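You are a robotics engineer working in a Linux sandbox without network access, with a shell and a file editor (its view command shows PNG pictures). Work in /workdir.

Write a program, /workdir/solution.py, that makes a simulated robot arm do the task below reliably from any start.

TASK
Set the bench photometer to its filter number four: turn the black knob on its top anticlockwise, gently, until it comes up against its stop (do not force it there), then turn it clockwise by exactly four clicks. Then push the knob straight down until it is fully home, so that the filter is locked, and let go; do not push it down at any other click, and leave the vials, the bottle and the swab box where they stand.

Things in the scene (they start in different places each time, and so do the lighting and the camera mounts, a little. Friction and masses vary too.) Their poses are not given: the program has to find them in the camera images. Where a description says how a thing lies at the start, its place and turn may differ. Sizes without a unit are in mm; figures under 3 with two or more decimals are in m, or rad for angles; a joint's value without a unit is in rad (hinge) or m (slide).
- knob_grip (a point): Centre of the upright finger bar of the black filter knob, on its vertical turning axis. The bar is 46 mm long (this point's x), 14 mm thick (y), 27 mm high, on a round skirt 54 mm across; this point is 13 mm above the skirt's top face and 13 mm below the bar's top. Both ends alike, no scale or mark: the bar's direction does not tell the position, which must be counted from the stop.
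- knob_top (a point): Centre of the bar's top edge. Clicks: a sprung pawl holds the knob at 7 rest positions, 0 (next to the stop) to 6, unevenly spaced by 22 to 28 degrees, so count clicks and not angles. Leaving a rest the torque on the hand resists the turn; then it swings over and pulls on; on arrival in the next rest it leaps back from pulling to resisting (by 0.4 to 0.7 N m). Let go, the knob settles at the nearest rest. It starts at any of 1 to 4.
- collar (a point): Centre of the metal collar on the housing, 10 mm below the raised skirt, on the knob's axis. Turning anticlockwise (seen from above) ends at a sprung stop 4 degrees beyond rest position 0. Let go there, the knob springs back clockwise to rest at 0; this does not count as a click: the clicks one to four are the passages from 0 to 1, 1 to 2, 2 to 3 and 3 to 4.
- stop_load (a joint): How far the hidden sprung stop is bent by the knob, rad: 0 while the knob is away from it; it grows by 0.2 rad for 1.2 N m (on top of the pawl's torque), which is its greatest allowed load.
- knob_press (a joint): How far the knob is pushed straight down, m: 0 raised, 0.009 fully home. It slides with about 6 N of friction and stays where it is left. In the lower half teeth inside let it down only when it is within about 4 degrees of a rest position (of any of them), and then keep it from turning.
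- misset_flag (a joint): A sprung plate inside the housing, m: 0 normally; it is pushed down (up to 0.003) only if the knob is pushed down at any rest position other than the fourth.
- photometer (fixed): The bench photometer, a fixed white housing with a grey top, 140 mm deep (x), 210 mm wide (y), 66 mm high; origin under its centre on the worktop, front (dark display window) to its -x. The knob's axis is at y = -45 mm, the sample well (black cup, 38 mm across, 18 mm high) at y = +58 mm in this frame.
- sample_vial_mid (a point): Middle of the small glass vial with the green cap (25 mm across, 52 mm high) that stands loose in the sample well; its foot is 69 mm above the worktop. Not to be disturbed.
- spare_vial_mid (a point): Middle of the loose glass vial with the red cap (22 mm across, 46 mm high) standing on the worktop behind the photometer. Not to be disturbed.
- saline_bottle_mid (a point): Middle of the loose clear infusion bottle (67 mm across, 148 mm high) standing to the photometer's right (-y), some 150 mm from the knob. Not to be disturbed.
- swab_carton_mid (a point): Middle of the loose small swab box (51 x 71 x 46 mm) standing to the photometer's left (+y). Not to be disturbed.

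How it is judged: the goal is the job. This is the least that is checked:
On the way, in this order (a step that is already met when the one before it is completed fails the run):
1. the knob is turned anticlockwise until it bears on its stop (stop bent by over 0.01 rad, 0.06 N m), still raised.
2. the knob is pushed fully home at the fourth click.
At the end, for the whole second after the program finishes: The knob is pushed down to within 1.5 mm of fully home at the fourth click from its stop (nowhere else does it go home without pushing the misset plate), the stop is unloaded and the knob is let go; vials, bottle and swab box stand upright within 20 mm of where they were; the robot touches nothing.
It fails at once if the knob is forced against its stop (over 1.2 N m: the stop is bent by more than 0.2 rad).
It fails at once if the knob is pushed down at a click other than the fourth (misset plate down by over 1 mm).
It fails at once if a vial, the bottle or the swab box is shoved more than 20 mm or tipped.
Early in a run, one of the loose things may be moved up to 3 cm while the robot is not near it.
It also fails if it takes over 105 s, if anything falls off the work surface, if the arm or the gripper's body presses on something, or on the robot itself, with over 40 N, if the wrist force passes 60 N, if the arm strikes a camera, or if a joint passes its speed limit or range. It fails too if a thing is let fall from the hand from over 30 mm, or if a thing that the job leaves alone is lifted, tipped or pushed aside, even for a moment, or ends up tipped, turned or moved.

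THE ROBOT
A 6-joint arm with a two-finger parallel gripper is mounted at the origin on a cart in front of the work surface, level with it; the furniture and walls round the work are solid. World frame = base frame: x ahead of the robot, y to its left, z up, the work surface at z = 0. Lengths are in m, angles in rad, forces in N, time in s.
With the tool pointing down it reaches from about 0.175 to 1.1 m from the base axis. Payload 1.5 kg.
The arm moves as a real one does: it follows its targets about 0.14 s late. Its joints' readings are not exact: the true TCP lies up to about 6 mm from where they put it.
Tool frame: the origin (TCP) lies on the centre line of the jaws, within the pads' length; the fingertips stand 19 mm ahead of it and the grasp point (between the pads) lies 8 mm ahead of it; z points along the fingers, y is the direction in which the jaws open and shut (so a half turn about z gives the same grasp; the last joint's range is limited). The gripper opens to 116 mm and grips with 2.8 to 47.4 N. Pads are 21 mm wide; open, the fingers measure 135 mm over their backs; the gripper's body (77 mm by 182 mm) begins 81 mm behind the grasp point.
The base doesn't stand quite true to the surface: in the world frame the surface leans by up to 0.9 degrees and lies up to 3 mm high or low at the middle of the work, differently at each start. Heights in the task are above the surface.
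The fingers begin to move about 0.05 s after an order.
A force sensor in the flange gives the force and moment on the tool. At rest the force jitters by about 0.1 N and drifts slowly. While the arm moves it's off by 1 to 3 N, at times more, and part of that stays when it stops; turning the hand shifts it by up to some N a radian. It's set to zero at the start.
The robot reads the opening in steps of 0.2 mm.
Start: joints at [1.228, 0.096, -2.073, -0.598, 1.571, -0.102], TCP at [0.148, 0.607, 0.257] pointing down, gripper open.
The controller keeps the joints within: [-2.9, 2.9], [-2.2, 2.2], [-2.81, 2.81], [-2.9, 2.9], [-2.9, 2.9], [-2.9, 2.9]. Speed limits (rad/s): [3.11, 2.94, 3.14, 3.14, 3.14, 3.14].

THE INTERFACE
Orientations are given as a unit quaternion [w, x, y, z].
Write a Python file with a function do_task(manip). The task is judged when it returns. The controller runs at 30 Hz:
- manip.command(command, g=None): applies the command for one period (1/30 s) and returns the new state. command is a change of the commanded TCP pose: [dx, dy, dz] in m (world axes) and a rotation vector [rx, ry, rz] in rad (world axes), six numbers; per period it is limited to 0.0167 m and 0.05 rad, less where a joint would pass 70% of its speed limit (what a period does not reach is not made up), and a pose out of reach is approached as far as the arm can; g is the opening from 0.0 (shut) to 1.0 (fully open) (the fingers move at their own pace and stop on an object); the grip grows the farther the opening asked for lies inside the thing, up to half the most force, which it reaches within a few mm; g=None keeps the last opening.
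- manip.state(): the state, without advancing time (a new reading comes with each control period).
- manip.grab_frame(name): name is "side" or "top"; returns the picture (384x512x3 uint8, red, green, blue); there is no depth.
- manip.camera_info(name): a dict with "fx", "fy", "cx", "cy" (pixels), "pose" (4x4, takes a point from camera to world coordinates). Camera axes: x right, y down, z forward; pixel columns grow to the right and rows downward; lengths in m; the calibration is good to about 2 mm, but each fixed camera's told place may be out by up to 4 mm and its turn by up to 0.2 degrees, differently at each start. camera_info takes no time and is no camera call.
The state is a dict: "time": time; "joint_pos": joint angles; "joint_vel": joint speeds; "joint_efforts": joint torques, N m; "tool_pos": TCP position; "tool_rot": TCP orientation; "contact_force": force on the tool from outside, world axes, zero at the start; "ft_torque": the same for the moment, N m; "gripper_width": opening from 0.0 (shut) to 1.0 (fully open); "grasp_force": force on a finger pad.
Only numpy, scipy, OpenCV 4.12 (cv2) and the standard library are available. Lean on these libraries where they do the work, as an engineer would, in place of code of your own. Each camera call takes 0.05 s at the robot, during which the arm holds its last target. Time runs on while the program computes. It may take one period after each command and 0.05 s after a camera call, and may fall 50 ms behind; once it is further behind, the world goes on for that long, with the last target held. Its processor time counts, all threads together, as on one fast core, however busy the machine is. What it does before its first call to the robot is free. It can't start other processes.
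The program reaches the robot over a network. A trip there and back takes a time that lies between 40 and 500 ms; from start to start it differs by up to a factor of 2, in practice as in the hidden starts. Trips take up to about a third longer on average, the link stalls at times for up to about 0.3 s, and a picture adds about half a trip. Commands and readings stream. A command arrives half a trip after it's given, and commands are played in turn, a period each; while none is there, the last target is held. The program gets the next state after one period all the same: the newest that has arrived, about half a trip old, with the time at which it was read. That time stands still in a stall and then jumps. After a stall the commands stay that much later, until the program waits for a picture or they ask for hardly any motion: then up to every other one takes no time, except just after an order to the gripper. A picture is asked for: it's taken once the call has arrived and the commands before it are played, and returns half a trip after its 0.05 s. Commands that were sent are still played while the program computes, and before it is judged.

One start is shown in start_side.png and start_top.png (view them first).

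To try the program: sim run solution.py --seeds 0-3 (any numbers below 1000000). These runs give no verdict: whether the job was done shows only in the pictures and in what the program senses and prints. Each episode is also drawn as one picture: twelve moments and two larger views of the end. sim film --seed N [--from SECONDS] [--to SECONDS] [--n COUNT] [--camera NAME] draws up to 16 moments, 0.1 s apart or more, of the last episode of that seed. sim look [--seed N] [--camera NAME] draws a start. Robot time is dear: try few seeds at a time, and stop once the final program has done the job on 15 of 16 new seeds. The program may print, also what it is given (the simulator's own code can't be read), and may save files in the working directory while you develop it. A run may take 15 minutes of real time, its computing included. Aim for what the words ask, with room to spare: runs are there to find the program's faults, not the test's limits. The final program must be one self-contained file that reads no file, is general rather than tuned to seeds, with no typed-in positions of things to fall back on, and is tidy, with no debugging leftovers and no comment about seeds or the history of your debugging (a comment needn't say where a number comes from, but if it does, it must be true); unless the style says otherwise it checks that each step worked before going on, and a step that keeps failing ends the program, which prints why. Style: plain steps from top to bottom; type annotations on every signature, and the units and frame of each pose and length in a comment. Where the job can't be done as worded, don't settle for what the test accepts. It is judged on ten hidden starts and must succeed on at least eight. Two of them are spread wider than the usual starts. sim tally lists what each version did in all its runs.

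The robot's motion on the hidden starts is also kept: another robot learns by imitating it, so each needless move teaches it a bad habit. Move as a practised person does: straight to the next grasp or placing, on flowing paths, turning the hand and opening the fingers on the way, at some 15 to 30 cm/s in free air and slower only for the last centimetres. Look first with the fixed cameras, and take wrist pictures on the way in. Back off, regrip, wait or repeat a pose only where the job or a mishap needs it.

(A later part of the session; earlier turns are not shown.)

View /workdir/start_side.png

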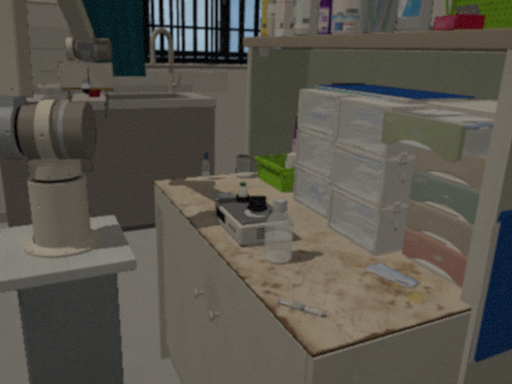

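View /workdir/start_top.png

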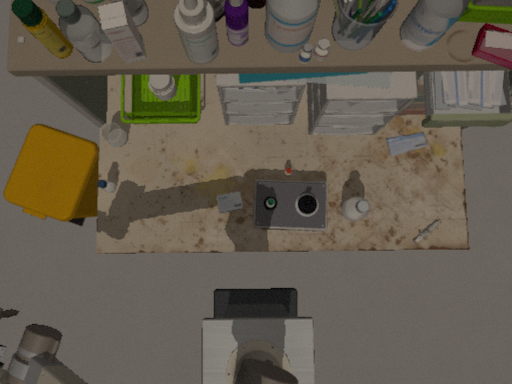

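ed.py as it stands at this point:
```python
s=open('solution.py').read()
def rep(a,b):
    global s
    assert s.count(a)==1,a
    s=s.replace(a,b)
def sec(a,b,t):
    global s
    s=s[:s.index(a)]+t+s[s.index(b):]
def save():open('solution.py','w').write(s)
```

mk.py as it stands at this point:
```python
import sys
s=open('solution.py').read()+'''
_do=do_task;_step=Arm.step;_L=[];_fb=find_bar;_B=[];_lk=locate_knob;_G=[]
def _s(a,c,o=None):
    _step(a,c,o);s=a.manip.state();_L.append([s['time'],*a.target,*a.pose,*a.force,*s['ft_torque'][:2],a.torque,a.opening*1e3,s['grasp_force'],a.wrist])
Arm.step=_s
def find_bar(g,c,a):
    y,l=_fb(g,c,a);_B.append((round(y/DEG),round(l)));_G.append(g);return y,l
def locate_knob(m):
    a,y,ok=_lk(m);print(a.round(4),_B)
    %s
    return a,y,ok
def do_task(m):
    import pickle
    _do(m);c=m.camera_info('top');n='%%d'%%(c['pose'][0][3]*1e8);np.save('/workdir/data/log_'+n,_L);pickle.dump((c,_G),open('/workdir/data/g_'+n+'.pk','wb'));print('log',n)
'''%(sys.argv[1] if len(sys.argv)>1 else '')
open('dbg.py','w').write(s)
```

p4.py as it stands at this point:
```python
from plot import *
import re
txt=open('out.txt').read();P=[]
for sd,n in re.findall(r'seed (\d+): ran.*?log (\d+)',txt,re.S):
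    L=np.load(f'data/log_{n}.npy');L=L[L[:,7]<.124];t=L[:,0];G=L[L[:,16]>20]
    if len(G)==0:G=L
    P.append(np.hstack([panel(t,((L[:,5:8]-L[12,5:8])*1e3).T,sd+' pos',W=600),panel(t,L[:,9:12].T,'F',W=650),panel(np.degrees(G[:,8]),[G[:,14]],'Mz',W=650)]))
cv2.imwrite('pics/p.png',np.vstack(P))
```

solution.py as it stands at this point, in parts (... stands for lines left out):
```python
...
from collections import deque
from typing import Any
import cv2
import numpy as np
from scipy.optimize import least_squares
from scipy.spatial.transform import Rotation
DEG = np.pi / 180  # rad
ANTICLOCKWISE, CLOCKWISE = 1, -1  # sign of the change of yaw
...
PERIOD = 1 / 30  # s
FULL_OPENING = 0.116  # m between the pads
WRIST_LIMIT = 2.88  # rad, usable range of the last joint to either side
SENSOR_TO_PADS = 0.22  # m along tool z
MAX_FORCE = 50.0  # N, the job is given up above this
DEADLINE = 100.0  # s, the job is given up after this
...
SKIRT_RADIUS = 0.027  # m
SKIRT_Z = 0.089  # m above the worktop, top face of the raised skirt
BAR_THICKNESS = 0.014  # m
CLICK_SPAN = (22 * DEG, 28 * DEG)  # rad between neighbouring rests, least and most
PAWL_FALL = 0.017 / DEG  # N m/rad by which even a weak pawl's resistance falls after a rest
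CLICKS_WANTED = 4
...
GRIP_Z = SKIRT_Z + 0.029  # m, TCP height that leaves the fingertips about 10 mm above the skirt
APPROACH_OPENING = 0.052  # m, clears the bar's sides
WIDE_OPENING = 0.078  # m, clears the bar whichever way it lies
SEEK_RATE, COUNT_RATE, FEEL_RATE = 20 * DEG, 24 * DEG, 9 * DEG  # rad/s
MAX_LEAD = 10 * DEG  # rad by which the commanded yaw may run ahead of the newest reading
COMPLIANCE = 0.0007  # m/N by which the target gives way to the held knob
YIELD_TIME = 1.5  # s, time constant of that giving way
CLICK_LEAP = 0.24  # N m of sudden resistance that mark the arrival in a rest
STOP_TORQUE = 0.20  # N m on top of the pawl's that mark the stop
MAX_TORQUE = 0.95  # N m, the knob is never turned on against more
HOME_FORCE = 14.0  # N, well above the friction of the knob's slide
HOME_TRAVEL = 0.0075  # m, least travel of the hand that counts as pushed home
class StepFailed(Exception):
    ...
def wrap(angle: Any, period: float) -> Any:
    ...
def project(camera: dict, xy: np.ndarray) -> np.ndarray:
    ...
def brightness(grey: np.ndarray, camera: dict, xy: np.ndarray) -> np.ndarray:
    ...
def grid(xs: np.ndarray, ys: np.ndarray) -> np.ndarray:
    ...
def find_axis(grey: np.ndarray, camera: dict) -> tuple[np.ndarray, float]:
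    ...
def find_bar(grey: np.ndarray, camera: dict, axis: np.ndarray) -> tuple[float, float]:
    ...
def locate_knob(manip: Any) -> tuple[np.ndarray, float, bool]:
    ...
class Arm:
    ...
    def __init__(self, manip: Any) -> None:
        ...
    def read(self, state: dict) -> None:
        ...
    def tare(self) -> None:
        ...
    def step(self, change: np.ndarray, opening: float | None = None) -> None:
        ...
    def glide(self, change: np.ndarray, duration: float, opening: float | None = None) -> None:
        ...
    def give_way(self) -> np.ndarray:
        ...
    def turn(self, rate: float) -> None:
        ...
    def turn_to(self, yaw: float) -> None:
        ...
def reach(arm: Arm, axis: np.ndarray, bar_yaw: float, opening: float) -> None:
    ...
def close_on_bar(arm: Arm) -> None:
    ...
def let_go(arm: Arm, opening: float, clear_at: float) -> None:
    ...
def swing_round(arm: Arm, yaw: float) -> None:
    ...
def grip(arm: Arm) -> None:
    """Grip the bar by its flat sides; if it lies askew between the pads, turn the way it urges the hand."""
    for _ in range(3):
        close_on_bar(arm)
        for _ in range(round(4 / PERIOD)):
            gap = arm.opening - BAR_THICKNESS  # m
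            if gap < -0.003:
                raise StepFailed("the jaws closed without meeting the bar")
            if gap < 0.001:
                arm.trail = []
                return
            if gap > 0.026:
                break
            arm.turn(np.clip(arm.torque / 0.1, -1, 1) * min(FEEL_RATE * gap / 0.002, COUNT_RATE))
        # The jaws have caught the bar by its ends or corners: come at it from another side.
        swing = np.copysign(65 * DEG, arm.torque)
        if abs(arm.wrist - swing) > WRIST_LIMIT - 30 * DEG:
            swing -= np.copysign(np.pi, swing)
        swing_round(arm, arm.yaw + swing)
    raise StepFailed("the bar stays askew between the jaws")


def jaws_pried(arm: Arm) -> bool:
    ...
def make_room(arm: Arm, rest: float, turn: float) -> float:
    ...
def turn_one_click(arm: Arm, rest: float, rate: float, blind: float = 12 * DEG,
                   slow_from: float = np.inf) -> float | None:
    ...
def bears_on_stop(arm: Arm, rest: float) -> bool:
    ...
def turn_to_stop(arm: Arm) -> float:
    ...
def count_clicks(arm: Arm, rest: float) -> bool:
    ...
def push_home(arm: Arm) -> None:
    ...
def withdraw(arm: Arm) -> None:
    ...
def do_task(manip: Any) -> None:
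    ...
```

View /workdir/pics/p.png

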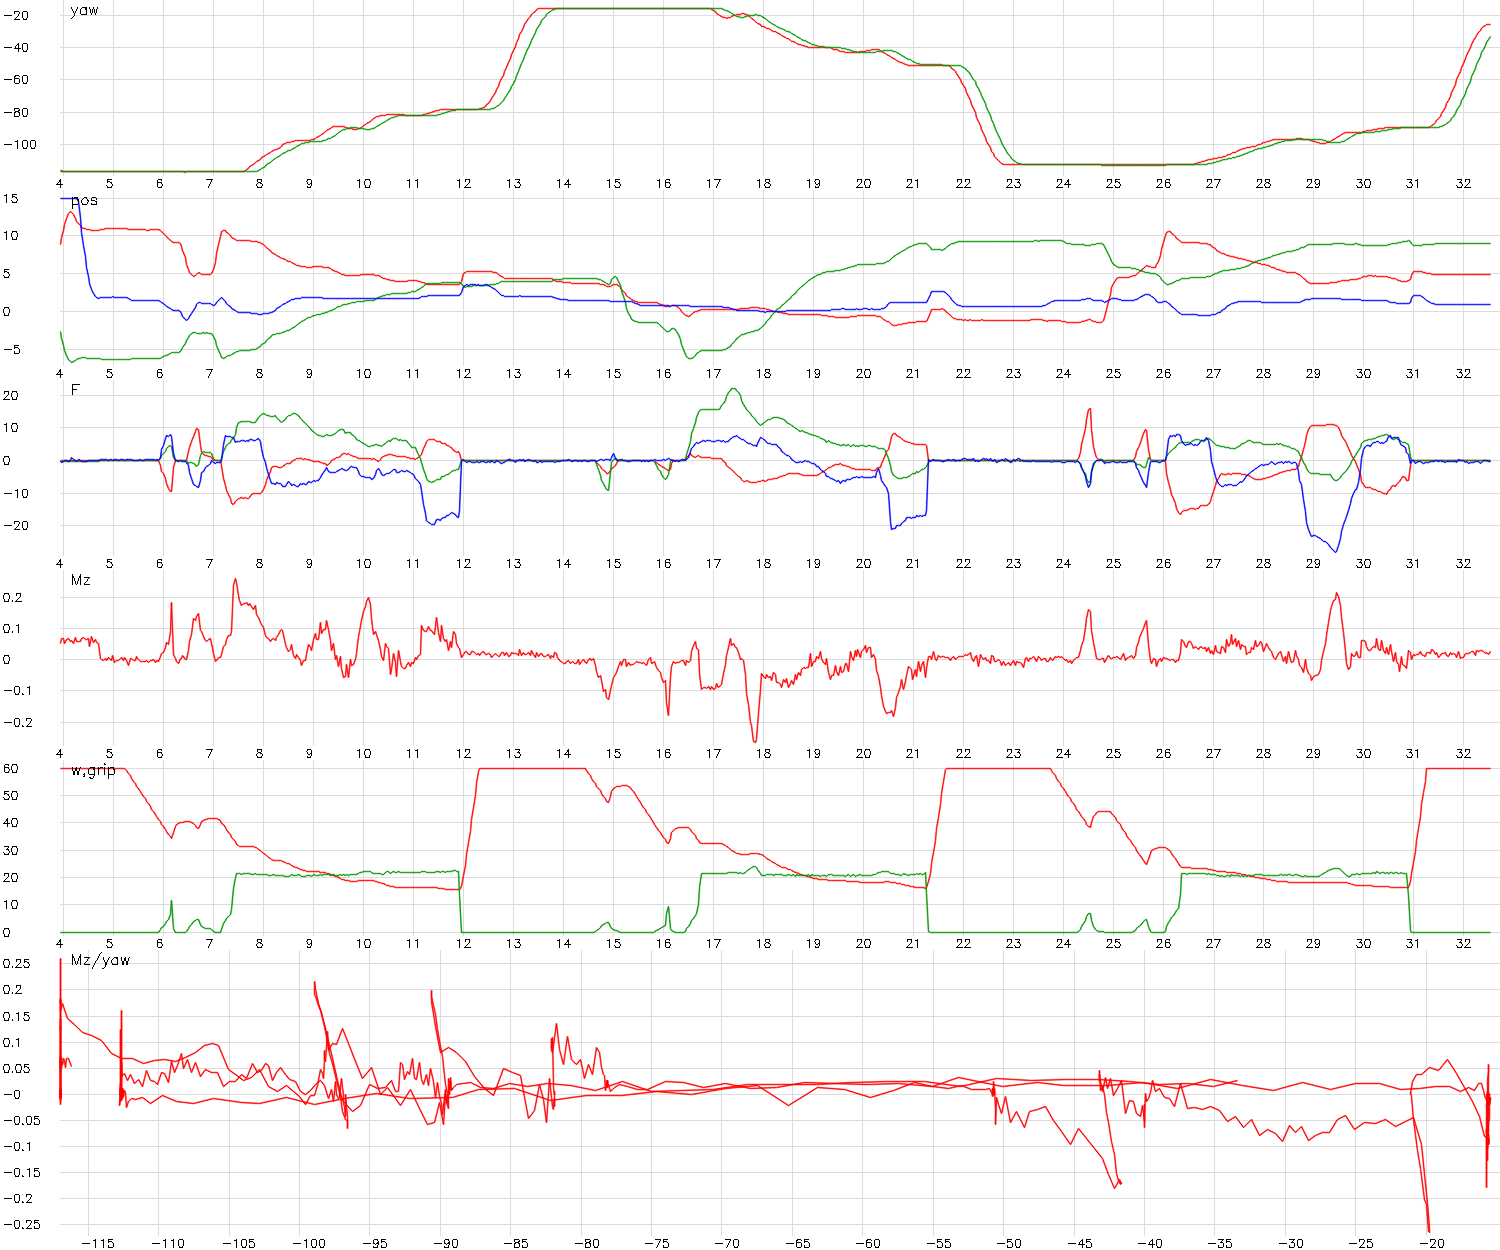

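```bash
cd /workdir; python3 - <<'E'
from ed import *
rep('''        for _ in range(round(4 / PERIOD)):
            gap''','''        direction = np.sign(arm.torque)
        for _ in range(round(6 / PERIOD)):
            gap''')
rep('''            arm.turn(np.clip(arm.torque / 0.1, -1, 1) * min(FEEL_RATE * gap / 0.002, COUNT_RATE))
''','''            if direction * arm.torque < -0.15:
                direction = -direction
            arm.turn(direction * min(FEEL_RATE * gap / 0.0015, SEEK_RATE))
''')
rep("swing = np.copysign(65 * DEG, arm.torque)","swing = direction * 65 * DEG")
rep("swing -= np.copysign(np.pi, swing)","swing -= direction * np.pi")
save()
E
python3 mk.py "y-=45*DEG;ok=False"; sim run dbg.py --seeds 9-9 > out.txt
python3 mk.py "y+=22*DEG"; sim run dbg.py --seeds 8-8 >> out.txt
python3 mk.py; for s in 24 87 23; do sim run dbg.py --seeds $s-$s >> out.txt; done;  grep -v -e drawn -e printed -e log -e '^1 run' out.txt; python3 p4.py; cat solution.py
```

View /workdir/pics/p.png

```text
seed 9: ran (22.17 s)
  peaks (forces smoothed over 0.04 s; joint_speed as a share of its limit): {'wrist_N': 31.87, 'joint_speed': 0.25}
    [ 0.4478 -0.1707] [(108, 165)]
    stop felt 7.0 deg beyond a rest, at 0.51 N m
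    click 1 after 24.8 deg
    click 2 after 22.6 deg
    click 3 after 22.4 deg
    click 4 after 21.6 deg
    knob home after 9.1 mm, at 14 N
seed 8: ran (20.84 s)
  peaks (forces smoothed over 0.04 s; joint_speed as a share of its limit): {'wrist_N': 32.44, 'joint_speed': 0.19}
    [0.5183 0.0703] [(128, 523)]
    stop felt 7.1 deg beyond a rest, at 0.48 N m
    click 1 after 22.3 deg
    click 2 after 22.9 deg
    click 3 after 22.4 deg
    click 4 after 22.4 deg
    knob home after 9.2 mm, at 15 N
seed 24: ran (21.36 s)
  peaks (forces smoothed over 0.04 s; joint_speed as a share of its limit): {'wrist_N': 29.93, 'joint_speed': 0.23}
    [ 0.4757 -0.0648] [(162, 113)]
    stop felt 7.4 deg beyond a rest, at 0.43 N m
    click 1 after 23.7 deg
    click 2 after 22.3 deg
    click 3 after 22.5 deg
    click 4 after 21.6 deg
    knob home after 9.2 mm, at 14 N
seed 87: ran (22.78 s)
  peaks (forces smoothed over 0.04 s; joint_speed as a share of its limit): {'wrist_N': 28.93, 'joint_speed': 0.2}
    [ 0.5318 -0.0276] [(116, 17), (116, 22), (116, 28), (116, 50)]
    stop felt 7.1 deg beyond a rest, at 0.47 N m
    click 1 after 22.6 deg
    click 2 after 22.4 deg
    click 3 after 22.7 deg
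    click 4 after 22.1 deg
    knob home after 9.2 mm, at 15 N
seed 23: ran (22.83 s)
  peaks (forces smoothed over 0.04 s; joint_speed as a share of its limit): {'wrist_N': 28.76, 'joint_speed': 0.19}
    [0.5456 0.0616] [(2, 17), (10, 16), (12, 21), (10, 5), (12, 16)]
    stop felt 6.9 deg beyond a rest, at 0.58 N m
    click 1 after 23.1 deg
    click 2 after 22.5 deg
    click 3 after 22.4 deg
    click 4 after 22.1 deg
    knob home after 9.1 mm, at 15 N
"""Set the photometer to filter four: find the knob, turn it to its stop, count four clicks, push it home.

Units are m, rad, s, N and N m. Positions and forces are in the world (base) frame unless a comment says
otherwise. The tool points down throughout, so a pose is [x, y, z, yaw] of the TCP, where yaw is the angle of
the tool's x axis about world z (anticlockwise seen from above, not wrapped). The knob's rest positions are
given as the yaw of the hand that holds it there.
"""
from collections import deque
from typing import Any

import cv2
import numpy as np
from scipy.optimize import least_squares
from scipy.spatial.transform import Rotation

DEG = np.pi / 180  # rad
ANTICLOCKWISE, CLOCKWISE = 1, -1  # sign of the change of yaw

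# The robot.
PERIOD = 1 / 30  # s
FULL_OPENING = 0.116  # m between the pads
WRIST_LIMIT = 2.88  # rad, usable range of the last joint to either side
SENSOR_TO_PADS = 0.22  # m along tool z
MAX_FORCE = 50.0  # N, the job is given up above this
DEADLINE = 100.0  # s, the job is given up after this

# The knob.
SKIRT_RADIUS = 0.027  # m
SKIRT_Z = 0.089  # m above the worktop, top face of the raised skirt
BAR_THICKNESS = 0.014  # m
CLICK_SPAN = (22 * DEG, 28 * DEG)  # rad between neighbouring rests, least and most
PAWL_FALL = 0.017 / DEG  # N m/rad by which even a weak pawl's resistance falls after a rest
CLICKS_WANTED = 4

# Handling.
GRIP_Z = SKIRT_Z + 0.029  # m, TCP height that leaves the fingertips about 10 mm above the skirt
APPROACH_OPENING = 0.052  # m, clears the bar's sides
WIDE_OPENING = 0.078  # m, clears the bar whichever way it lies
SEEK_RATE, COUNT_RATE, FEEL_RATE = 20 * DEG, 24 * DEG, 9 * DEG  # rad/s
MAX_LEAD = 10 * DEG  # rad by which the commanded yaw may run ahead of the newest reading
COMPLIANCE = 0.0007  # m/N by which the target gives way to the held knob
YIELD_TIME = 1.5  # s, time constant of that giving way
CLICK_LEAP = 0.24  # N m of sudden resistance that mark the arrival in a rest
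STOP_TORQUE = 0.20  # N m on top of the pawl's that mark the stop
MAX_TORQUE = 0.95  # N m, the knob is never turned on against more
HOME_FORCE = 14.0  # N, well above the friction of the knob's slide
HOME_TRAVEL = 0.0075  # m, least travel of the hand that counts as pushed home


class StepFailed(Exception):
    """A step did not work; the message says why."""


def wrap(angle: Any, period: float) -> Any:
    """The angle or angles (rad) brought within half a period (rad) of zero."""
    return (angle + period / 2) % period - period / 2


# ---------------------------------------------------------------- seeing

def project(camera: dict, xy: np.ndarray) -> np.ndarray:
    """Pixels (..., 2) of world points xy (..., 2; m) at the height of the skirt."""
    pose = np.asarray(camera["pose"])
    world = np.concatenate([xy, np.full_like(xy[..., :1], SKIRT_Z)], axis=-1)
    seen = (world - pose[:3, 3]) @ pose[:3, :3]  # m, camera frame
    return seen[..., :2] / seen[..., 2:] * [camera["fx"], camera["fy"]] + [camera["cx"], camera["cy"]]


def brightness(grey: np.ndarray, camera: dict, xy: np.ndarray) -> np.ndarray:
    """Log brightness of the picture at world points xy (rows, columns, 2; m) at the height of the skirt."""
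    pixels = project(camera, xy).astype(np.float32)
    return np.log(cv2.remap(grey, pixels, None, cv2.INTER_LINEAR, borderMode=cv2.BORDER_REPLICATE) + 8)


def grid(xs: np.ndarray, ys: np.ndarray) -> np.ndarray:
    """All pairs of xs and ys, shaped (len(xs), len(ys), 2)."""
    return np.stack(np.meshgrid(xs, ys, indexing="ij"), axis=-1)


def find_axis(grey: np.ndarray, camera: dict) -> tuple[np.ndarray, float]:
    """World xy (m) of the skirt-sized disc that is darkest against all its surround, and its log contrast."""
    cell = 0.003  # m
    area = grid(np.arange(0.28, 0.76, cell), np.arange(-0.45, 0.45, cell))  # m, the worktop before the robot
    view = brightness(grey, camera, area)
    dx, dy = np.mgrid[-12:13, -12:13] * cell  # m from a candidate centre
    radius, bearing = np.hypot(dx, dy), np.arctan2(dy, dx)
    contrasts = []
    for middle in np.arange(0, 360, 45) * DEG:
        sector = np.abs(wrap(bearing - middle, 2 * np.pi)) < 30 * DEG
        skirt = sector & (radius < SKIRT_RADIUS - 0.002)
        collar = sector & (np.abs(radius - SKIRT_RADIUS - 0.0045) < 0.003)
        contrasts.append(cv2.filter2D(view, -1, collar / collar.sum() - skirt / skirt.sum()))
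    contrast = np.min(contrasts, axis=0)
    # Unlike a round shadow or the sample well, the knob is also black all over.
    lightest = cv2.dilate(cv2.blur(view, (2, 2)), (radius < 0.7 * SKIRT_RADIUS).astype(np.uint8))
    best = np.unravel_index((contrast - 0.7 * lightest).argmax(), contrast.shape)
    rough = area[best]

    # Refine with a circle through the steepest rise of brightness along each ray.
    angles = np.arange(0, 360, 6) * DEG
    rays = np.column_stack([np.cos(angles), np.sin(angles)])
    radii = SKIRT_RADIUS + np.linspace(-0.007, 0.007, 57)  # m
    profiles = cv2.blur(brightness(grey, camera, rough + rays[:, None] * radii[:, None]), (9, 1))
    rim = rough + rays * radii[np.gradient(profiles, axis=1).argmax(axis=1), None]
    circle = least_squares(lambda c: np.linalg.norm(rim - c[:2], axis=1) - c[2], [*rough, SKIRT_RADIUS],
                           loss="soft_l1", f_scale=0.0007)
    return circle.x[:2], float(contrast[best])


def find_bar(grey: np.ndarray, camera: dict, axis: np.ndarray) -> tuple[float, float]:
    """World yaw (rad) of the bar on the knob at axis (world xy, m), and its lead in chi-square over other yaws.

    The bar is black on black: it runs in the direction along which the knob's faint shading is constant.
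    """
    centre = project(camera, axis)
    pixels_per_m = (project(camera, axis + 0.01 * np.eye(2)) - centre) / 0.01
    pixels = grid(np.arange(-12, 13), np.arange(-12, 13)).reshape(-1, 2) + centre.round().astype(int)
    offsets = (pixels - centre) @ np.linalg.inv(pixels_per_m)  # m from the axis, world axes
    inside = np.linalg.norm(offsets, axis=1) < 0.75 * SKIRT_RADIUS
    shades = grey[pixels[inside, 1], pixels[inside, 0]]
    x, y = offsets[inside].T / SKIRT_RADIUS
    sheen = np.column_stack([np.ones_like(x), x, y, x * x + y * y])  # smooth light that says nothing of the bar
    stripes = np.linspace(-BAR_THICKNESS, BAR_THICKNESS, 9)  # m across the bar
    yaws = np.arange(0, 180, 2) * DEG
    misfit = np.empty(len(yaws))
    for i, yaw in enumerate(yaws):
        across = offsets[inside] @ [-np.sin(yaw), np.cos(yaw)]  # m
        basis = np.column_stack([np.exp(-0.5 * ((across[:, None] - stripes) / 0.0025) ** 2),
                                 np.tanh(2 * across / BAR_THICKNESS), sheen])
        misfit[i] = np.sum((basis @ np.linalg.lstsq(basis, shades, rcond=None)[0] - shades) ** 2)
    best = misfit.argmin()
    rival = misfit[np.abs(wrap(yaws - yaws[best], np.pi)) > 20 * DEG].min()
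    return float(yaws[best]), float(len(shades) * (rival / misfit[best] - 1))


def locate_knob(manip: Any) -> tuple[np.ndarray, float, bool]:
    """The knob's axis (world xy, m), its bar's world yaw (rad), and whether that yaw was clearly seen.

    In poor light, more pictures are averaged until the bar stands out of the noise.
    """
    camera = manip.camera_info("top")
    total = np.float32(0)
    for count in range(1, 9):
        total = total + manip.grab_frame("top").mean(axis=2, dtype=np.float32)
        axis, contrast = find_axis(total / count, camera)
        yaw, lead = find_bar(total / count, camera, axis)
        knob_seen, bar_seen = contrast > 0.25, lead > 35
        if knob_seen and (bar_seen or count >= 4 and lead > 15):
            break
    if not knob_seen:
        raise StepFailed("the top camera does not show the knob")
    return axis, yaw, bar_seen


# ---------------------------------------------------------------- the arm

class Arm:
    """The commanded pose and the newest readings."""

    def __init__(self, manip: Any) -> None:
        self.manip = manip
        self.recent = deque(maxlen=5)  # raw [force (N), moment (N m)], world axes
        self.bias = np.zeros(6)  # the same for the free hand
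        self.pose = np.zeros(4)  # measured
        self.off_axis = 0.0  # m along tool x from the TCP to the held knob's axis
        self.trail = []  # poses measured while turning with the present grip
        self.read(manip.state())
        self.target = self.pose.copy()  # commanded
        self.raised_z = GRIP_Z  # m, measured TCP height at which the held knob is fully raised

    def read(self, state: dict) -> None:
        """Take in a state of the robot."""
        tool_x = Rotation.from_quat(np.roll(state["tool_rot"], -1)).apply([1, 0, 0])
        self.yaw = self.pose[3] + wrap(np.arctan2(tool_x[1], tool_x[0]) - self.pose[3], 2 * np.pi)  # rad
        self.pose = np.append(state["tool_pos"], self.yaw)
        self.time = state["time"]  # s
        self.wrist = state["joint_pos"][5]  # rad; falls as the yaw grows
        self.opening = state["gripper_width"] * FULL_OPENING  # m
        self.squeeze = state["grasp_force"]  # N
        self.recent.append(np.concatenate([state["contact_force"], state["ft_torque"]]))
        _, _, fz, mx, my, mz = self.recent[-1] - self.bias
        # The sideways force is taken from the moments, whose zero shifts much less as the hand turns.
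        self.force = np.array([-my / SENSOR_TO_PADS, mx / SENSOR_TO_PADS, fz])  # N on the pads
        self.torque = mz - self.off_axis * np.cross(tool_x, self.force)[2]  # N m on the hand about the knob's axis

    def tare(self) -> None:
        """Take the latest readings as those of a free hand."""
        self.bias = np.mean(self.recent, axis=0)

    def step(self, change: np.ndarray, opening: float | None = None) -> None:
        """Change the commanded pose for one period; opening is in m, None keeps it."""
        self.target = self.target + change
        share = None if opening is None else opening / FULL_OPENING
        self.read(self.manip.command([*change[:3], 0.0, 0.0, change[3]], share))
        if np.linalg.norm(self.force) > MAX_FORCE:
            raise StepFailed(f"the hand met a force of {np.linalg.norm(self.force):.0f} N")
        if self.time > DEADLINE:
            raise StepFailed("the time is up")

    def glide(self, change: np.ndarray, duration: float, opening: float | None = None) -> None:
        """Change the commanded pose smoothly within duration (s); opening is in m, None keeps it."""
        phases = np.linspace(0, np.pi, round(duration / PERIOD) + 1)
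        for share in np.diff(-np.cos(phases) / 2):
            self.step(share * change, opening)

    def give_way(self) -> np.ndarray:
        """One period's pose change that yields sideways to the held knob and keeps it raised.

        The target has to lead the hand by some millimetres before the joints' friction gives. That lead is built
        up and taken back gradually, because a brisk response would make the arm hunt.
        """
        if self.force[2] < -10.0:  # more than the slide's friction: the knob is at its top
            self.raised_z = min(self.raised_z, self.pose[2])
        sag = max(self.raised_z - self.pose[2] - 0.0003, 0.0)  # m
        tug = max(-self.force[2] - 8.0, 0.0)  # N of needless upward pull
        goal = np.append(self.pose[:2] + COMPLIANCE * self.force[:2], self.raised_z + 4 * sag - 0.0002 * tug)
        velocity = np.clip((goal - self.target[:3]) / YIELD_TIME, -0.012, 0.012)  # m/s
        return np.append(velocity * PERIOD, 0.0)

    def turn(self, rate: float) -> None:
        """Turn about the held knob's axis at rate (rad/s) for one period, unless the readings have fallen behind."""
        # The arc along which the knob has led the hand so far shows where its axis is; a short arc counts little.
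        self.trail.append(self.pose)
        trail = np.array(self.trail)
        headings = np.column_stack([np.cos(trail[:, 3]), np.sin(trail[:, 3])])
        headings -= headings.mean(axis=0)
        self.off_axis = -np.sum(headings * trail[:, :2]) / (np.sum(headings ** 2) + 0.003 * len(trail))

        change = self.give_way()
        if np.sign(rate) * (self.target[3] - self.yaw) < MAX_LEAD:
            yaw = self.target[3]
            change += rate * PERIOD * np.array([self.off_axis * np.sin(yaw), -self.off_axis * np.cos(yaw), 0, 1])
        self.step(change)

    def turn_to(self, yaw: float) -> None:
        """Turn the held knob until the hand is at yaw (rad)."""
        for _ in range(round(3 / PERIOD)):
            self.turn(np.clip((yaw - self.target[3]) / PERIOD, -SEEK_RATE, SEEK_RATE))
            if max(abs(self.target[3] - yaw), abs(self.yaw - yaw)) < 1 * DEG:
                return
        raise StepFailed("the knob does not turn into its rest position")


# ---------------------------------------------------------------- taking hold and letting go

def reach(arm: Arm, axis: np.ndarray, bar_yaw: float, opening: float) -> None:
    """Sweep down astride the bar at axis (world xy, m) and bar_yaw (rad), with the jaws at opening (m)."""
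    start = arm.target.copy()
    # Of the two grasps half a turn apart, take the one that leaves the wrist most room for the turns to come.
    swing = np.arctan2(axis[1], axis[0]) - np.arctan2(start[1], start[0])  # rad, of the base
    roomiest = start[3] + swing + arm.wrist - 18 * DEG  # rad, world yaw
    goal = np.array([*axis, GRIP_Z, roomiest + wrap(bar_yaw - roomiest, np.pi)])
    above = goal + [0, 0, 0.11, 0]  # bends the path over the vials and makes it end vertically
    u = np.linspace(0, 1, 600)[:, None]
    path = above + (1 - u) ** 3 * (start - above) + u ** 3 * (goal - above)

    lengths = np.linalg.norm(np.diff(path[:, :3], axis=0), axis=1)  # m
    done = np.cumsum(lengths) - lengths / 2  # m
    left = lengths.sum() - done  # m
    speeds = np.min([np.sqrt(1.2 * done), 0.03 + 2 * left, np.sqrt(0.4 * left)], axis=0).clip(max=0.28)  # m/s
    times = np.append(0, np.cumsum(lengths / speeds))  # s
    for now in np.arange(PERIOD, times[-1] + PERIOD, PERIOD):
        arm.step(np.array([np.interp(now, times, column) for column in path.T]) - arm.target, opening)


def close_on_bar(arm: Arm) -> None:
    """Close the jaws; if one touches early, ease it off the bar and shift the hand to the bar's centre plane."""
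    across = np.array([-np.sin(arm.target[3]), np.cos(arm.target[3]), 0, 0])  # the way the jaws move
    closing = 0.028 * PERIOD  # m per period
    opening = arm.opening  # m
    for _ in range(10):
        opening -= closing
        arm.step(np.zeros(4), opening)
    arm.tare()
    arm.off_axis, arm.trail = 0.0, []
    shifts = 0
    while opening > BAR_THICKNESS / 2:
        opening -= closing
        arm.step(np.zeros(4), opening)
        push = arm.force @ across[:3]  # N
        gap = arm.opening - BAR_THICKNESS  # m
        if arm.squeeze < 2.0:
            arm.raised_z = arm.pose[2]
        if arm.squeeze > abs(push) / 2 + 5.0:  # both jaws bear
            break
        if abs(push) > 2.5 and gap > 0.005 * (shifts + 1) and shifts < 2:
            shift = (arm.pose - arm.target) @ across + np.copysign(min(gap / 2, 0.007), push)  # m
            opening = arm.opening + 0.001
            arm.glide(shift * across, 0.4, opening)
            shifts += 1
    for _ in range(6):
        arm.step(arm.give_way(), 0.0)


def let_go(arm: Arm, opening: float, clear_at: float) -> None:
    """Open the jaws to opening (m), holding still until they are clear_at (m) apart."""
    # Ease off first, or the freed hand would lurch; not quite all the way, so that the knob is not lifted.
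    arm.glide(np.append(arm.pose[:3] - [0, 0, 0.0015] - arm.target[:3], 0), 0.13)
    for _ in range(round(3 / PERIOD)):
        arm.step(np.zeros(4), opening)
        if arm.opening > clear_at:
            return
    raise StepFailed("the jaws do not open")


def swing_round(arm: Arm, yaw: float) -> None:
    """Leave the knob raised, and swing the open jaws round it to yaw (rad)."""
    for _ in range(round(2 / PERIOD)):
        if arm.pose[2] > arm.raised_z - 0.0007:
            break
        arm.step(arm.give_way())
    let_go(arm, WIDE_OPENING, WIDE_OPENING - 0.02)
    swing = yaw - arm.target[3]  # rad
    arm.glide(np.array([0, 0, GRIP_Z - arm.target[2], swing]), 1.15 * abs(swing))


def grip(arm: Arm) -> None:
    """Grip the bar by its flat sides; if it lies askew between the pads, turn the way it urges the hand."""
    for _ in range(3):
        close_on_bar(arm)
        direction = np.sign(arm.torque)
        for _ in range(round(6 / PERIOD)):
            gap = arm.opening - BAR_THICKNESS  # m
            if gap < -0.003:
                raise StepFailed("the jaws closed without meeting the bar")
            if gap < 0.001:
                arm.trail = []
                return
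            if gap > 0.026:
                break
            if direction * arm.torque < -0.15:
                direction = -direction
            arm.turn(direction * min(FEEL_RATE * gap / 0.0015, SEEK_RATE))
        # The jaws have caught the bar by its ends or corners: come at it from another side.
        swing = direction * 65 * DEG
        if abs(arm.wrist - swing) > WRIST_LIMIT - 30 * DEG:
            swing -= direction * np.pi
        swing_round(arm, arm.yaw + swing)
    raise StepFailed("the bar stays askew between the jaws")


def jaws_pried(arm: Arm) -> bool:
    """Whether the bar has levered the jaws apart."""
    return arm.opening > BAR_THICKNESS + 0.003


def make_room(arm: Arm, rest: float, turn: float) -> float:
    """Regrip half a turn round if the wrist cannot go turn (rad, signed) beyond rest; returns that rest's yaw."""
    if np.sign(turn) * (rest + turn - arm.yaw - arm.wrist) < WRIST_LIMIT:
        return rest
    half_turn = -np.sign(turn) * np.pi
    arm.turn_to(rest)
    swing_round(arm, rest + half_turn)
    grip(arm)
    return rest + half_turn


# ---------------------------------------------------------------- turning and pushing

def turn_one_click(arm: Arm, rest: float, rate: float, blind: float = 12 * DEG,
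                   slow_from: float = np.inf) -> float | None:
    """Turn on from rest (yaw, rad) at rate (rad/s, signed) until the torque leaps; returns that next rest's yaw.

    The torque is not heeded within blind (rad) of the old rest; the turn slows at slow_from (rad) beyond it.
    Returns None if the resistance grew without having eased off before, which is no click.
    """
    direction = np.sign(rate)
    least = np.inf  # N m, the lowest resistance so far
    while direction * (arm.yaw - rest) < CLICK_SPAN[1] + 12 * DEG:
        last_yaw, last_resistance = arm.yaw, -direction * arm.torque
        arm.turn(rate if direction * (arm.target[3] - rest) < slow_from else direction * FEEL_RATE)
        resistance = -direction * arm.torque  # N m
        if resistance > MAX_TORQUE:
            return None
        if direction * (arm.yaw - rest) < blind:
            continue
        if jaws_pried(arm):
            return None
        least = min(least, resistance)
        leapt = max(least + CLICK_LEAP, 0.1)  # N m
        if resistance > leapt:
            arrival = float(np.interp(leapt, [last_resistance, resistance], [last_yaw, arm.yaw]))
            return arrival if least < 0.2 else None
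    raise StepFailed("no click was felt where one was due")


def bears_on_stop(arm: Arm, rest: float) -> bool:
    """Feel on anticlockwise past the rest (yaw, rad) just reached: a pawl's resistance falls, the stop's grows."""
    pawl = -arm.torque  # N m, the pawl's resistance at the rest
    while -arm.torque < MAX_TORQUE and not jaws_pried(arm):
        arm.turn(ANTICLOCKWISE * FEEL_RATE)
        past = arm.yaw - rest  # rad
        level = -arm.torque + PAWL_FALL * past  # N m, steady or falling as long as only the pawl resists
        if past < 4 * DEG:
            pawl = max(pawl, level)
        elif level - pawl > STOP_TORQUE:
            break
        elif past > 8 * DEG and level - pawl < 0.03 / DEG * (past - 8 * DEG):
            return False
    return True


def turn_to_stop(arm: Arm) -> float:
    """Turn anticlockwise until the knob bears on its stop; returns the yaw (rad) of rest position 0."""
    rest = None  # unknown until a click is felt, since the grip may have drawn the knob off its rest
    for _ in range(8):
        blind = (3 if rest is None else 12) * DEG
        start = make_room(arm, arm.yaw if rest is None else rest, ANTICLOCKWISE * (CLICK_SPAN[1] + 10 * DEG))
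        rest = turn_one_click(arm, start, ANTICLOCKWISE * SEEK_RATE, blind)
        if rest is None:  # probably the stop, with its rest missed: back off and come again
            arm.turn_to(arm.yaw + CLOCKWISE * CLICK_SPAN[1])
        elif bears_on_stop(arm, rest):
            print(f"stop felt {(arm.yaw - rest) / DEG:.1f} deg beyond a rest, at {-arm.torque:.2f} N m")
            return rest
    raise StepFailed("no stop was felt in the knob's whole range")


def count_clicks(arm: Arm, rest: float) -> bool:
    """Turn clockwise from rest position 0 (yaw, rad) into the wanted one; False if the count is in doubt."""
    for click in range(1, CLICKS_WANTED + 1):
        previous = make_room(arm, rest, CLOCKWISE * (CLICK_SPAN[1] + 4 * DEG))
        slow_from = CLICK_SPAN[0] - 2 * DEG if click == CLICKS_WANTED else np.inf
        rest = turn_one_click(arm, previous, CLOCKWISE * COUNT_RATE, slow_from=slow_from)
        if rest is None or not CLICK_SPAN[0] - 5 * DEG < previous - rest < CLICK_SPAN[1] + 5 * DEG:
            print(f"click {click} was not felt as it should be")
            return False
        print(f"click {click} after {(previous - rest) / DEG:.1f} deg")
    arm.turn_to(rest)
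    return True


def push_home(arm: Arm) -> None:
    """Push the held knob straight down until it bottoms, slowly for the last millimetres."""
    top = max(arm.pose[2], arm.raised_z)  # m, TCP height with the knob raised
    travel = 0.0  # m
    while arm.force[2] < 2 * HOME_FORCE and top - arm.target[2] < 0.035:
        speed = 0.012 if travel < 0.004 and top - arm.target[2] < 0.01 else 0.004  # m/s
        arm.step(np.array([*arm.give_way()[:2], -speed * PERIOD, 0]))
        travel = top - arm.pose[2]
        if arm.force[2] > HOME_FORCE and travel > HOME_TRAVEL:
            print(f"knob home after {1000 * travel:.1f} mm, at {arm.force[2]:.0f} N")
            return
    raise StepFailed(f"the knob does not go home: {1000 * travel:.1f} mm down at {arm.force[2]:.0f} N")


def withdraw(arm: Arm) -> None:
    """Let go, and only then lift the hand clear, so that the knob stays where it is."""
    let_go(arm, APPROACH_OPENING, BAR_THICKNESS + 0.008)
    arm.glide(np.array([0, 0, 0.08, 0]), 0.8)


def do_task(manip: Any) -> None:
    """Select and lock filter four."""
    try:
        axis, bar_yaw, bar_seen = locate_knob(manip)
        arm = Arm(manip)
        reach(arm, axis, bar_yaw, APPROACH_OPENING if bar_seen else WIDE_OPENING)
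        grip(arm)
        for _ in range(2):
            rest_zero = turn_to_stop(arm)
            if count_clicks(arm, rest_zero):
                break
        else:
            raise StepFailed("the clicks could not be counted with certainty, so the knob is left raised")
        push_home(arm)
        withdraw(arm)
    except StepFailed as reason:
        print(f"giving up: {reason}")
        manip.command(np.zeros(6), WIDE_OPENING / FULL_OPENING)
```

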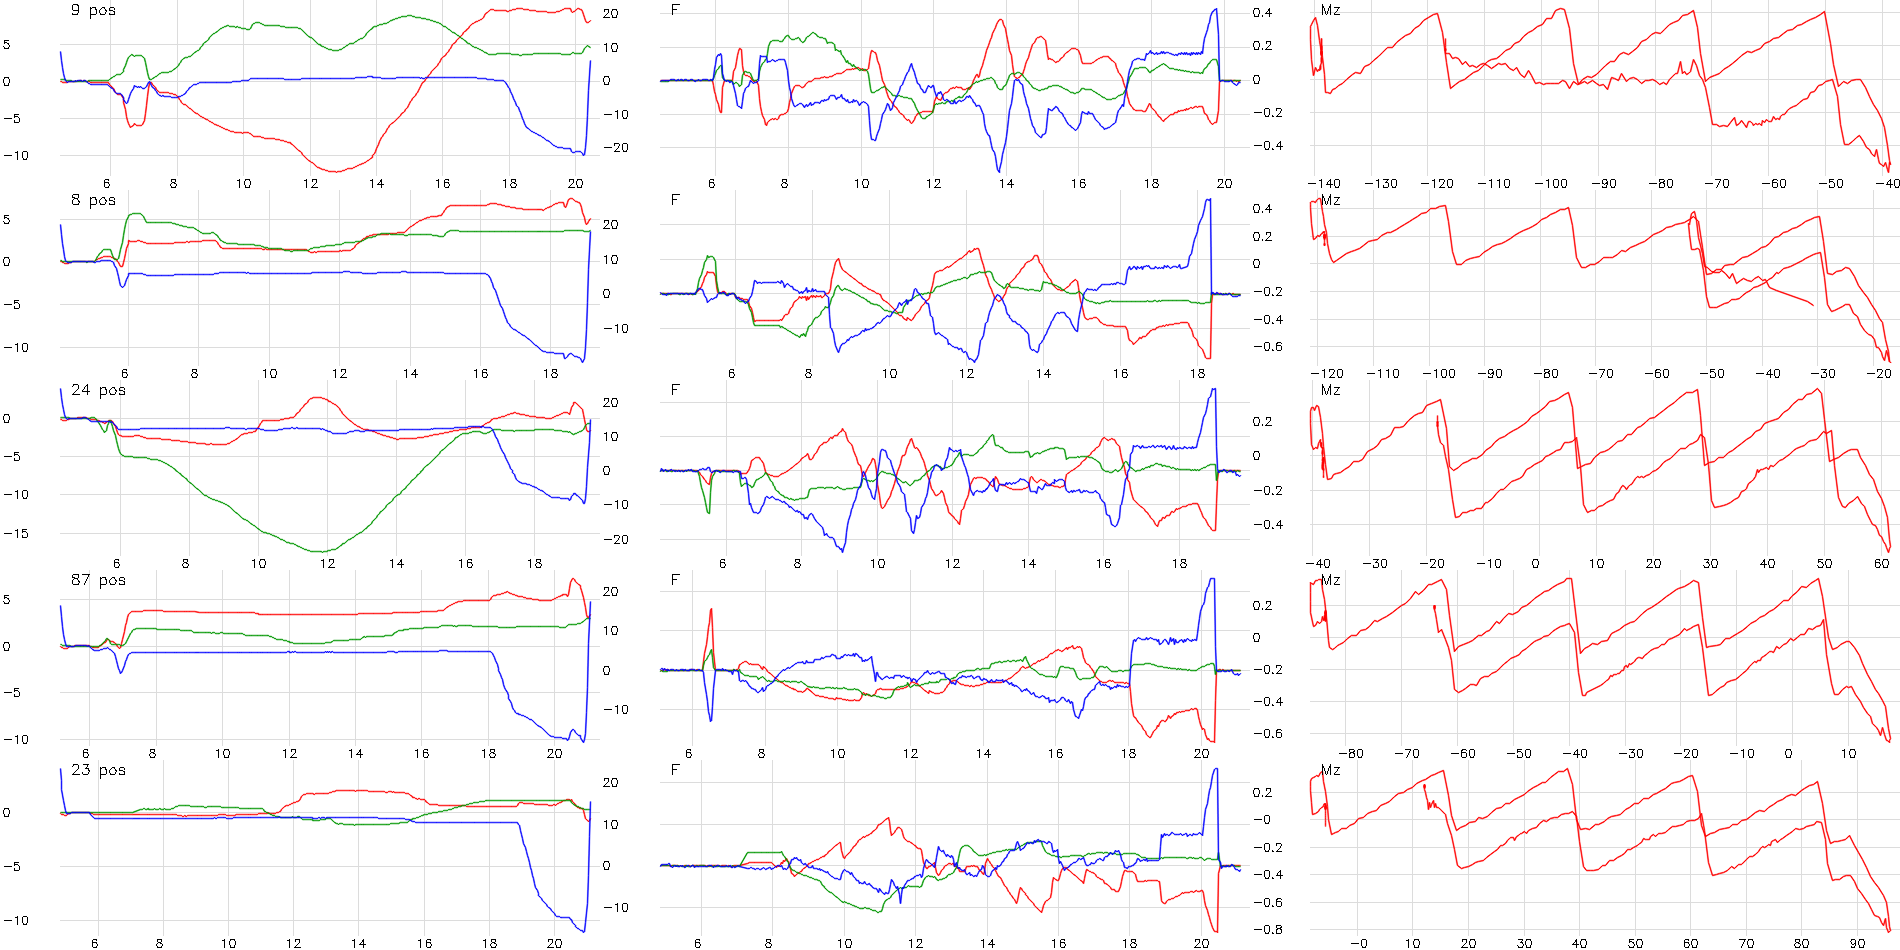

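```bash
cd /workdir; python3 - <<'E'
from ed import *
rep("direction = np.sign(arm.torque)","direction = ANTICLOCKWISE if arm.torque > 0 else CLOCKWISE")
rep("# N m/rad by which even a weak pawl's resistance falls after a rest","# N m/rad, roughly how the pawl's resistance falls after a rest")
rep("    rough = area[best]\n","    rough = area[best]  # m, world xy\n")
rep("# measured\n","# measured [x, y, z (m), yaw (rad)], world frame\n")
rep("# commanded\n","# commanded, likewise\n")
save()
E
sim run solution.py --seeds 200-207 | grep -v printed; sim run solution.py --seeds 208-215 | grep -v printed
```

```text
seed 200: ran (17.83 s)
  peaks (forces smoothed over 0.04 s; joint_speed as a share of its limit): {'wrist_N': 26.97, 'joint_speed': 0.21}
    stop felt 7.2 deg beyond a rest, at 0.44 N m
    click 1 after 23.4 deg
    click 2 after 22.8 deg
    click 3 after 22.3 deg
    click 4 after 21.8 deg
    knob home after 9.4 mm, at 15 N
seed 201: ran (22.51 s)
  peaks (forces smoothed over 0.04 s; joint_speed as a share of its limit): {'wrist_N': 24.13, 'joint_speed': 0.22}
    stop felt 7.2 deg beyond a rest, at 0.47 N m
    click 1 after 22.5 deg
    click 2 after 22.8 deg
    click 3 after 22.7 deg
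    click 4 after 22.1 deg
    knob home after 9.2 mm, at 14 N
seed 202: ran (17.68 s)
  peaks (forces smoothed over 0.04 s; joint_speed as a share of its limit): {'wrist_N': 24.47, 'joint_speed': 0.23}
    stop felt 7.5 deg beyond a rest, at 0.52 N m
    click 1 after 23.2 deg
    click 2 after 22.5 deg
    click 3 after 22.4 deg
    click 4 after 21.8 deg
    knob home after 9.2 mm, at 14 N
seed 203: ran (22.07 s)
  peaks (forces smoothed over 0.04 s; joint_speed as a share of its limit): {'wrist_N': 36.06, 'joint_speed': 0.24}
    stop felt 8.0 deg beyond a rest, at 0.56 N m
    click 1 after 22.7 deg
    click 2 after 22.5 deg
    click 3 after 22.5 deg
    click 4 after 22.5 deg
    knob home after 9.2 mm, at 16 N
seed 204: ran (21.3 s)
  peaks (forces smoothed over 0.04 s; joint_speed as a share of its limit): {'wrist_N': 26.41, 'joint_speed': 0.2}
    stop felt 7.8 deg beyond a rest, at 0.52 N m
    click 1 after 22.3 deg
    click 2 after 22.6 deg
    click 3 after 22.5 deg
    click 4 after 21.9 deg
    knob home after 9.2 mm, at 15 N
seed 205: ran (21.69 s)
  peaks (forces smoothed over 0.04 s; joint_speed as a share of its limit): {'wrist_N': 26.54, 'joint_speed': 0.24}
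    stop felt 7.5 deg beyond a rest, at 0.57 N m
    click 1 after 23.4 deg
    click 2 after 22.2 deg
    click 3 after 22.5 deg
    click 4 after 22.0 deg
    knob home after 9.0 mm, at 14 N
seed 206: ran (21.54 s)
  peaks (forces smoothed over 0.04 s; joint_speed as a share of its limit): {'wrist_N': 27.83, 'joint_speed': 0.22}
    stop felt 8.0 deg beyond a rest, at 0.49 N m
    click 1 after 22.4 deg
    click 2 after 22.4 deg
    click 3 after 22.6 deg
    click 4 after 21.9 deg
    knob home after 8.9 mm, at 14 N
seed 207: ran (22.04 s)
  peaks (forces smoothed over 0.04 s; joint_speed as a share of its limit): {'wrist_N': 26.06, 'joint_speed': 0.18}
    stop felt 6.8 deg beyond a rest, at 0.50 N m
    click 1 after 23.6 deg
    click 2 after 22.0 deg
    click 3 after 22.6 deg
    click 4 after 21.9 deg
    knob home after 9.2 mm, at 14 N
seed 200 drawn, picture: /workdir/pics/film_61_200.png
seed 201 drawn, picture: /workdir/pics/film_61_201.png
seed 202 drawn, picture: /workdir/pics/film_61_202.png
seed 203 drawn, picture: /workdir/pics/film_61_203.png
seed 204 drawn, picture: /workdir/pics/film_61_204.png
seed 205 drawn, picture: /workdir/pics/film_61_205.png
seed 206 drawn, picture: /workdir/pics/film_61_206.png
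seed 207 drawn, picture: /workdir/pics/film_61_207.png
8 run
seed 208: ran (18.83 s)
  peaks (forces smoothed over 0.04 s; joint_speed as a share of its limit): {'wrist_N': 26.39, 'joint_speed': 0.18}
    stop felt 6.9 deg beyond a rest, at 0.44 N m
    click 1 after 23.3 deg
    click 2 after 22.5 deg
    click 3 after 22.4 deg
    click 4 after 21.9 deg
    knob home after 9.1 mm, at 15 N
seed 209: ran (18.42 s)
  peaks (forces smoothed over 0.04 s; joint_speed as a share of its limit): {'wrist_N': 25.8, 'joint_speed': 0.19}
    stop felt 7.5 deg beyond a rest, at 0.44 N m
    click 1 after 22.4 deg
    click 2 after 22.3 deg
    click 3 after 22.6 deg
    click 4 after 22.1 deg
    knob home after 9.2 mm, at 14 N
seed 210: ran (22.28 s)
  peaks (forces smoothed over 0.04 s; joint_speed as a share of its limit): {'wrist_N': 27.89, 'joint_speed': 0.26}
    stop felt 7.1 deg beyond a rest, at 0.44 N m
    click 1 after 23.5 deg
    click 2 after 22.4 deg
    click 3 after 22.8 deg
    click 4 after 21.9 deg
    knob home after 9.4 mm, at 15 N
seed 211: ran (21.76 s)
  peaks (forces smoothed over 0.04 s; joint_speed as a share of its limit): {'wrist_N': 32.42, 'joint_speed': 0.19}
    stop felt 9.5 deg beyond a rest, at 0.49 N m
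    click 1 after 22.2 deg
    click 2 after 22.8 deg
    click 3 after 22.7 deg
    click 4 after 21.6 deg
    knob home after 9.1 mm, at 15 N
seed 212: ran (19.92 s)
  peaks (forces smoothed over 0.04 s; joint_speed as a share of its limit): {'wrist_N': 29.33, 'joint_speed': 0.22}
    stop felt 7.3 deg beyond a rest, at 0.49 N m
    click 1 after 22.3 deg
    click 2 after 22.5 deg
    click 3 after 22.7 deg
    click 4 after 22.1 deg
    knob home after 9.2 mm, at 14 N
seed 213: ran (17.92 s)
  peaks (forces smoothed over 0.04 s; joint_speed as a share of its limit): {'wrist_N': 28.08, 'joint_speed': 0.22}
    stop felt 7.2 deg beyond a rest, at 0.46 N m
    click 1 after 22.9 deg
    click 2 after 22.3 deg
    click 3 after 22.6 deg
    click 4 after 22.0 deg
    knob home after 9.1 mm, at 15 N
seed 214: ran (19.52 s)
  peaks (forces smoothed over 0.04 s; joint_speed as a share of its limit): {'wrist_N': 25.69, 'joint_speed': 0.19}
    stop felt 7.5 deg beyond a rest, at 0.49 N m
    click 1 after 23.3 deg
    click 2 after 22.2 deg
    click 3 after 22.6 deg
    click 4 after 21.9 deg
    knob home after 9.1 mm, at 14 N
seed 215: ran (21.9 s)
  peaks (forces smoothed over 0.04 s; joint_speed as a share of its limit): {'wrist_N': 26.78, 'joint_speed': 0.2}
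    stop felt 7.6 deg beyond a rest, at 0.50 N m
    click 1 after 22.5 deg
    click 2 after 22.7 deg
    click 3 after 22.6 deg
    click 4 after 22.2 deg
    knob home after 9.2 mm, at 15 N
seed 208 drawn, picture: /workdir/pics/film_69_208.png
seed 209 drawn, picture: /workdir/pics/film_69_209.png
seed 210 drawn, picture: /workdir/pics/film_69_210.png
seed 211 drawn, picture: /workdir/pics/film_69_211.png
seed 212 drawn, picture: /workdir/pics/film_69_212.png
seed 213 drawn, picture: /workdir/pics/film_69_213.png
seed 214 drawn, picture: /workdir/pics/film_69_214.png
seed 215 drawn, picture: /workdir/pics/film_69_215.png
8 run
```

```bash
cd /workdir; sim tally; mkdir -p dev; mv dbg.py ed.py exp.py grab.py mk.py p[2-5].py plot.py sid.py tv*.py v*.py out.txt data dev/; ls
```

View /workdir/pics/film_69_211.png

```text
versions 1-9: 28 runs
version 10, dbg.py: 1 runs, on seeds 5; peak wrist force 37 N, highest fall 0 mm, largest shift of a thing to be left alone 0 mm
version 11, dbg.py: 1 runs, on seeds 7; peak wrist force 44 N, highest fall 0 mm, largest shift of a thing to be left alone 0 mm
version 12, dbg.py: 2 runs, on seeds 6,11; peak wrist force 46 N, highest fall 0 mm, largest shift of a thing to be left alone 0 mm
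version 13, dbg.py: 8 runs, on seeds 6-13; peak wrist force 54 N, highest fall 0 mm, largest shift of a thing to be left alone 0 mm
version 14, dbg.py: 2 runs, on seeds 7,13; peak wrist force 28 N, highest fall 0 mm, largest shift of a thing to be left alone 0 mm
version 15, dbg.py: 1 runs, on seeds 10; peak wrist force 26 N, highest fall 0 mm, largest shift of a thing to be left alone 0 mm
version 16, dbg.py: 1 runs, on seeds 9; peak wrist force 30 N, highest fall 0 mm, largest shift of a thing to be left alone 0 mm
version 17, dbg.py: 4 runs, on seeds 56,58,71,97; peak wrist force 32 N, highest fall 0 mm, largest shift of a thing to be left alone 0 mm
version 18, dbg.py: 1 runs, on seeds 9; peak wrist force 32 N, highest fall 0 mm, largest shift of a thing to be left alone 0 mm
version 19, dbg.py: 1 runs, on seeds 8; peak wrist force 32 N, highest fall 0 mm, largest shift of a thing to be left alone 0 mm
version 20, dbg.py: 3 runs, on seeds 23-24,87; peak wrist force 30 N, highest fall 0 mm, largest shift of a thing to be left alone 0 mm
version 21, solution.py as it stands: 16 runs, on seeds 200-215; peak wrist force 36 N, highest fall 0 mm, largest shift of a thing to be left alone 0 mm
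dev
pics
solution.py
start_side.png
start_top.png
```

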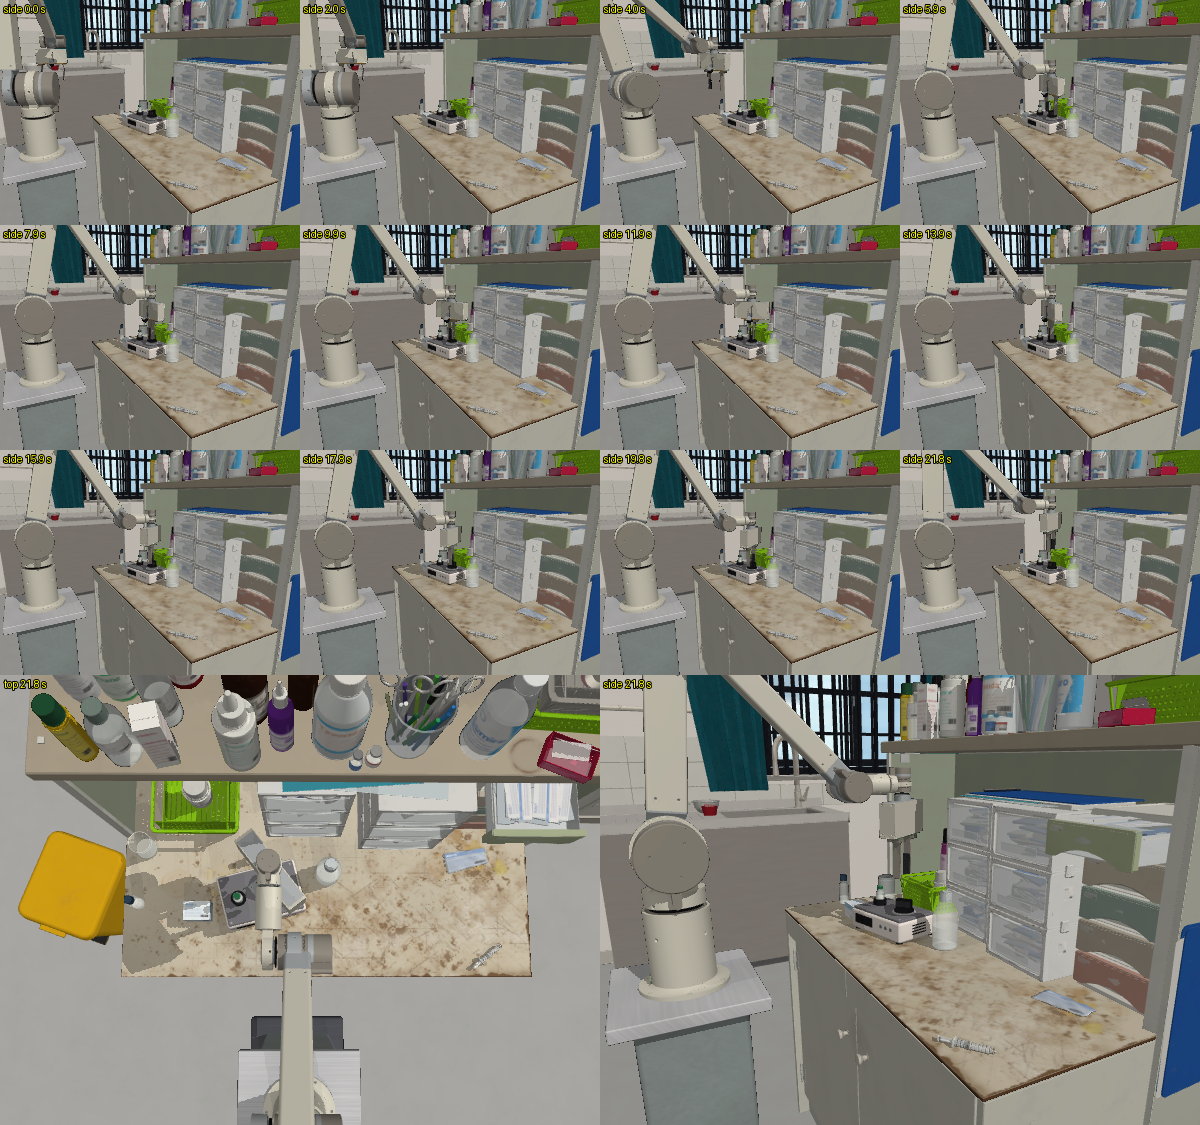

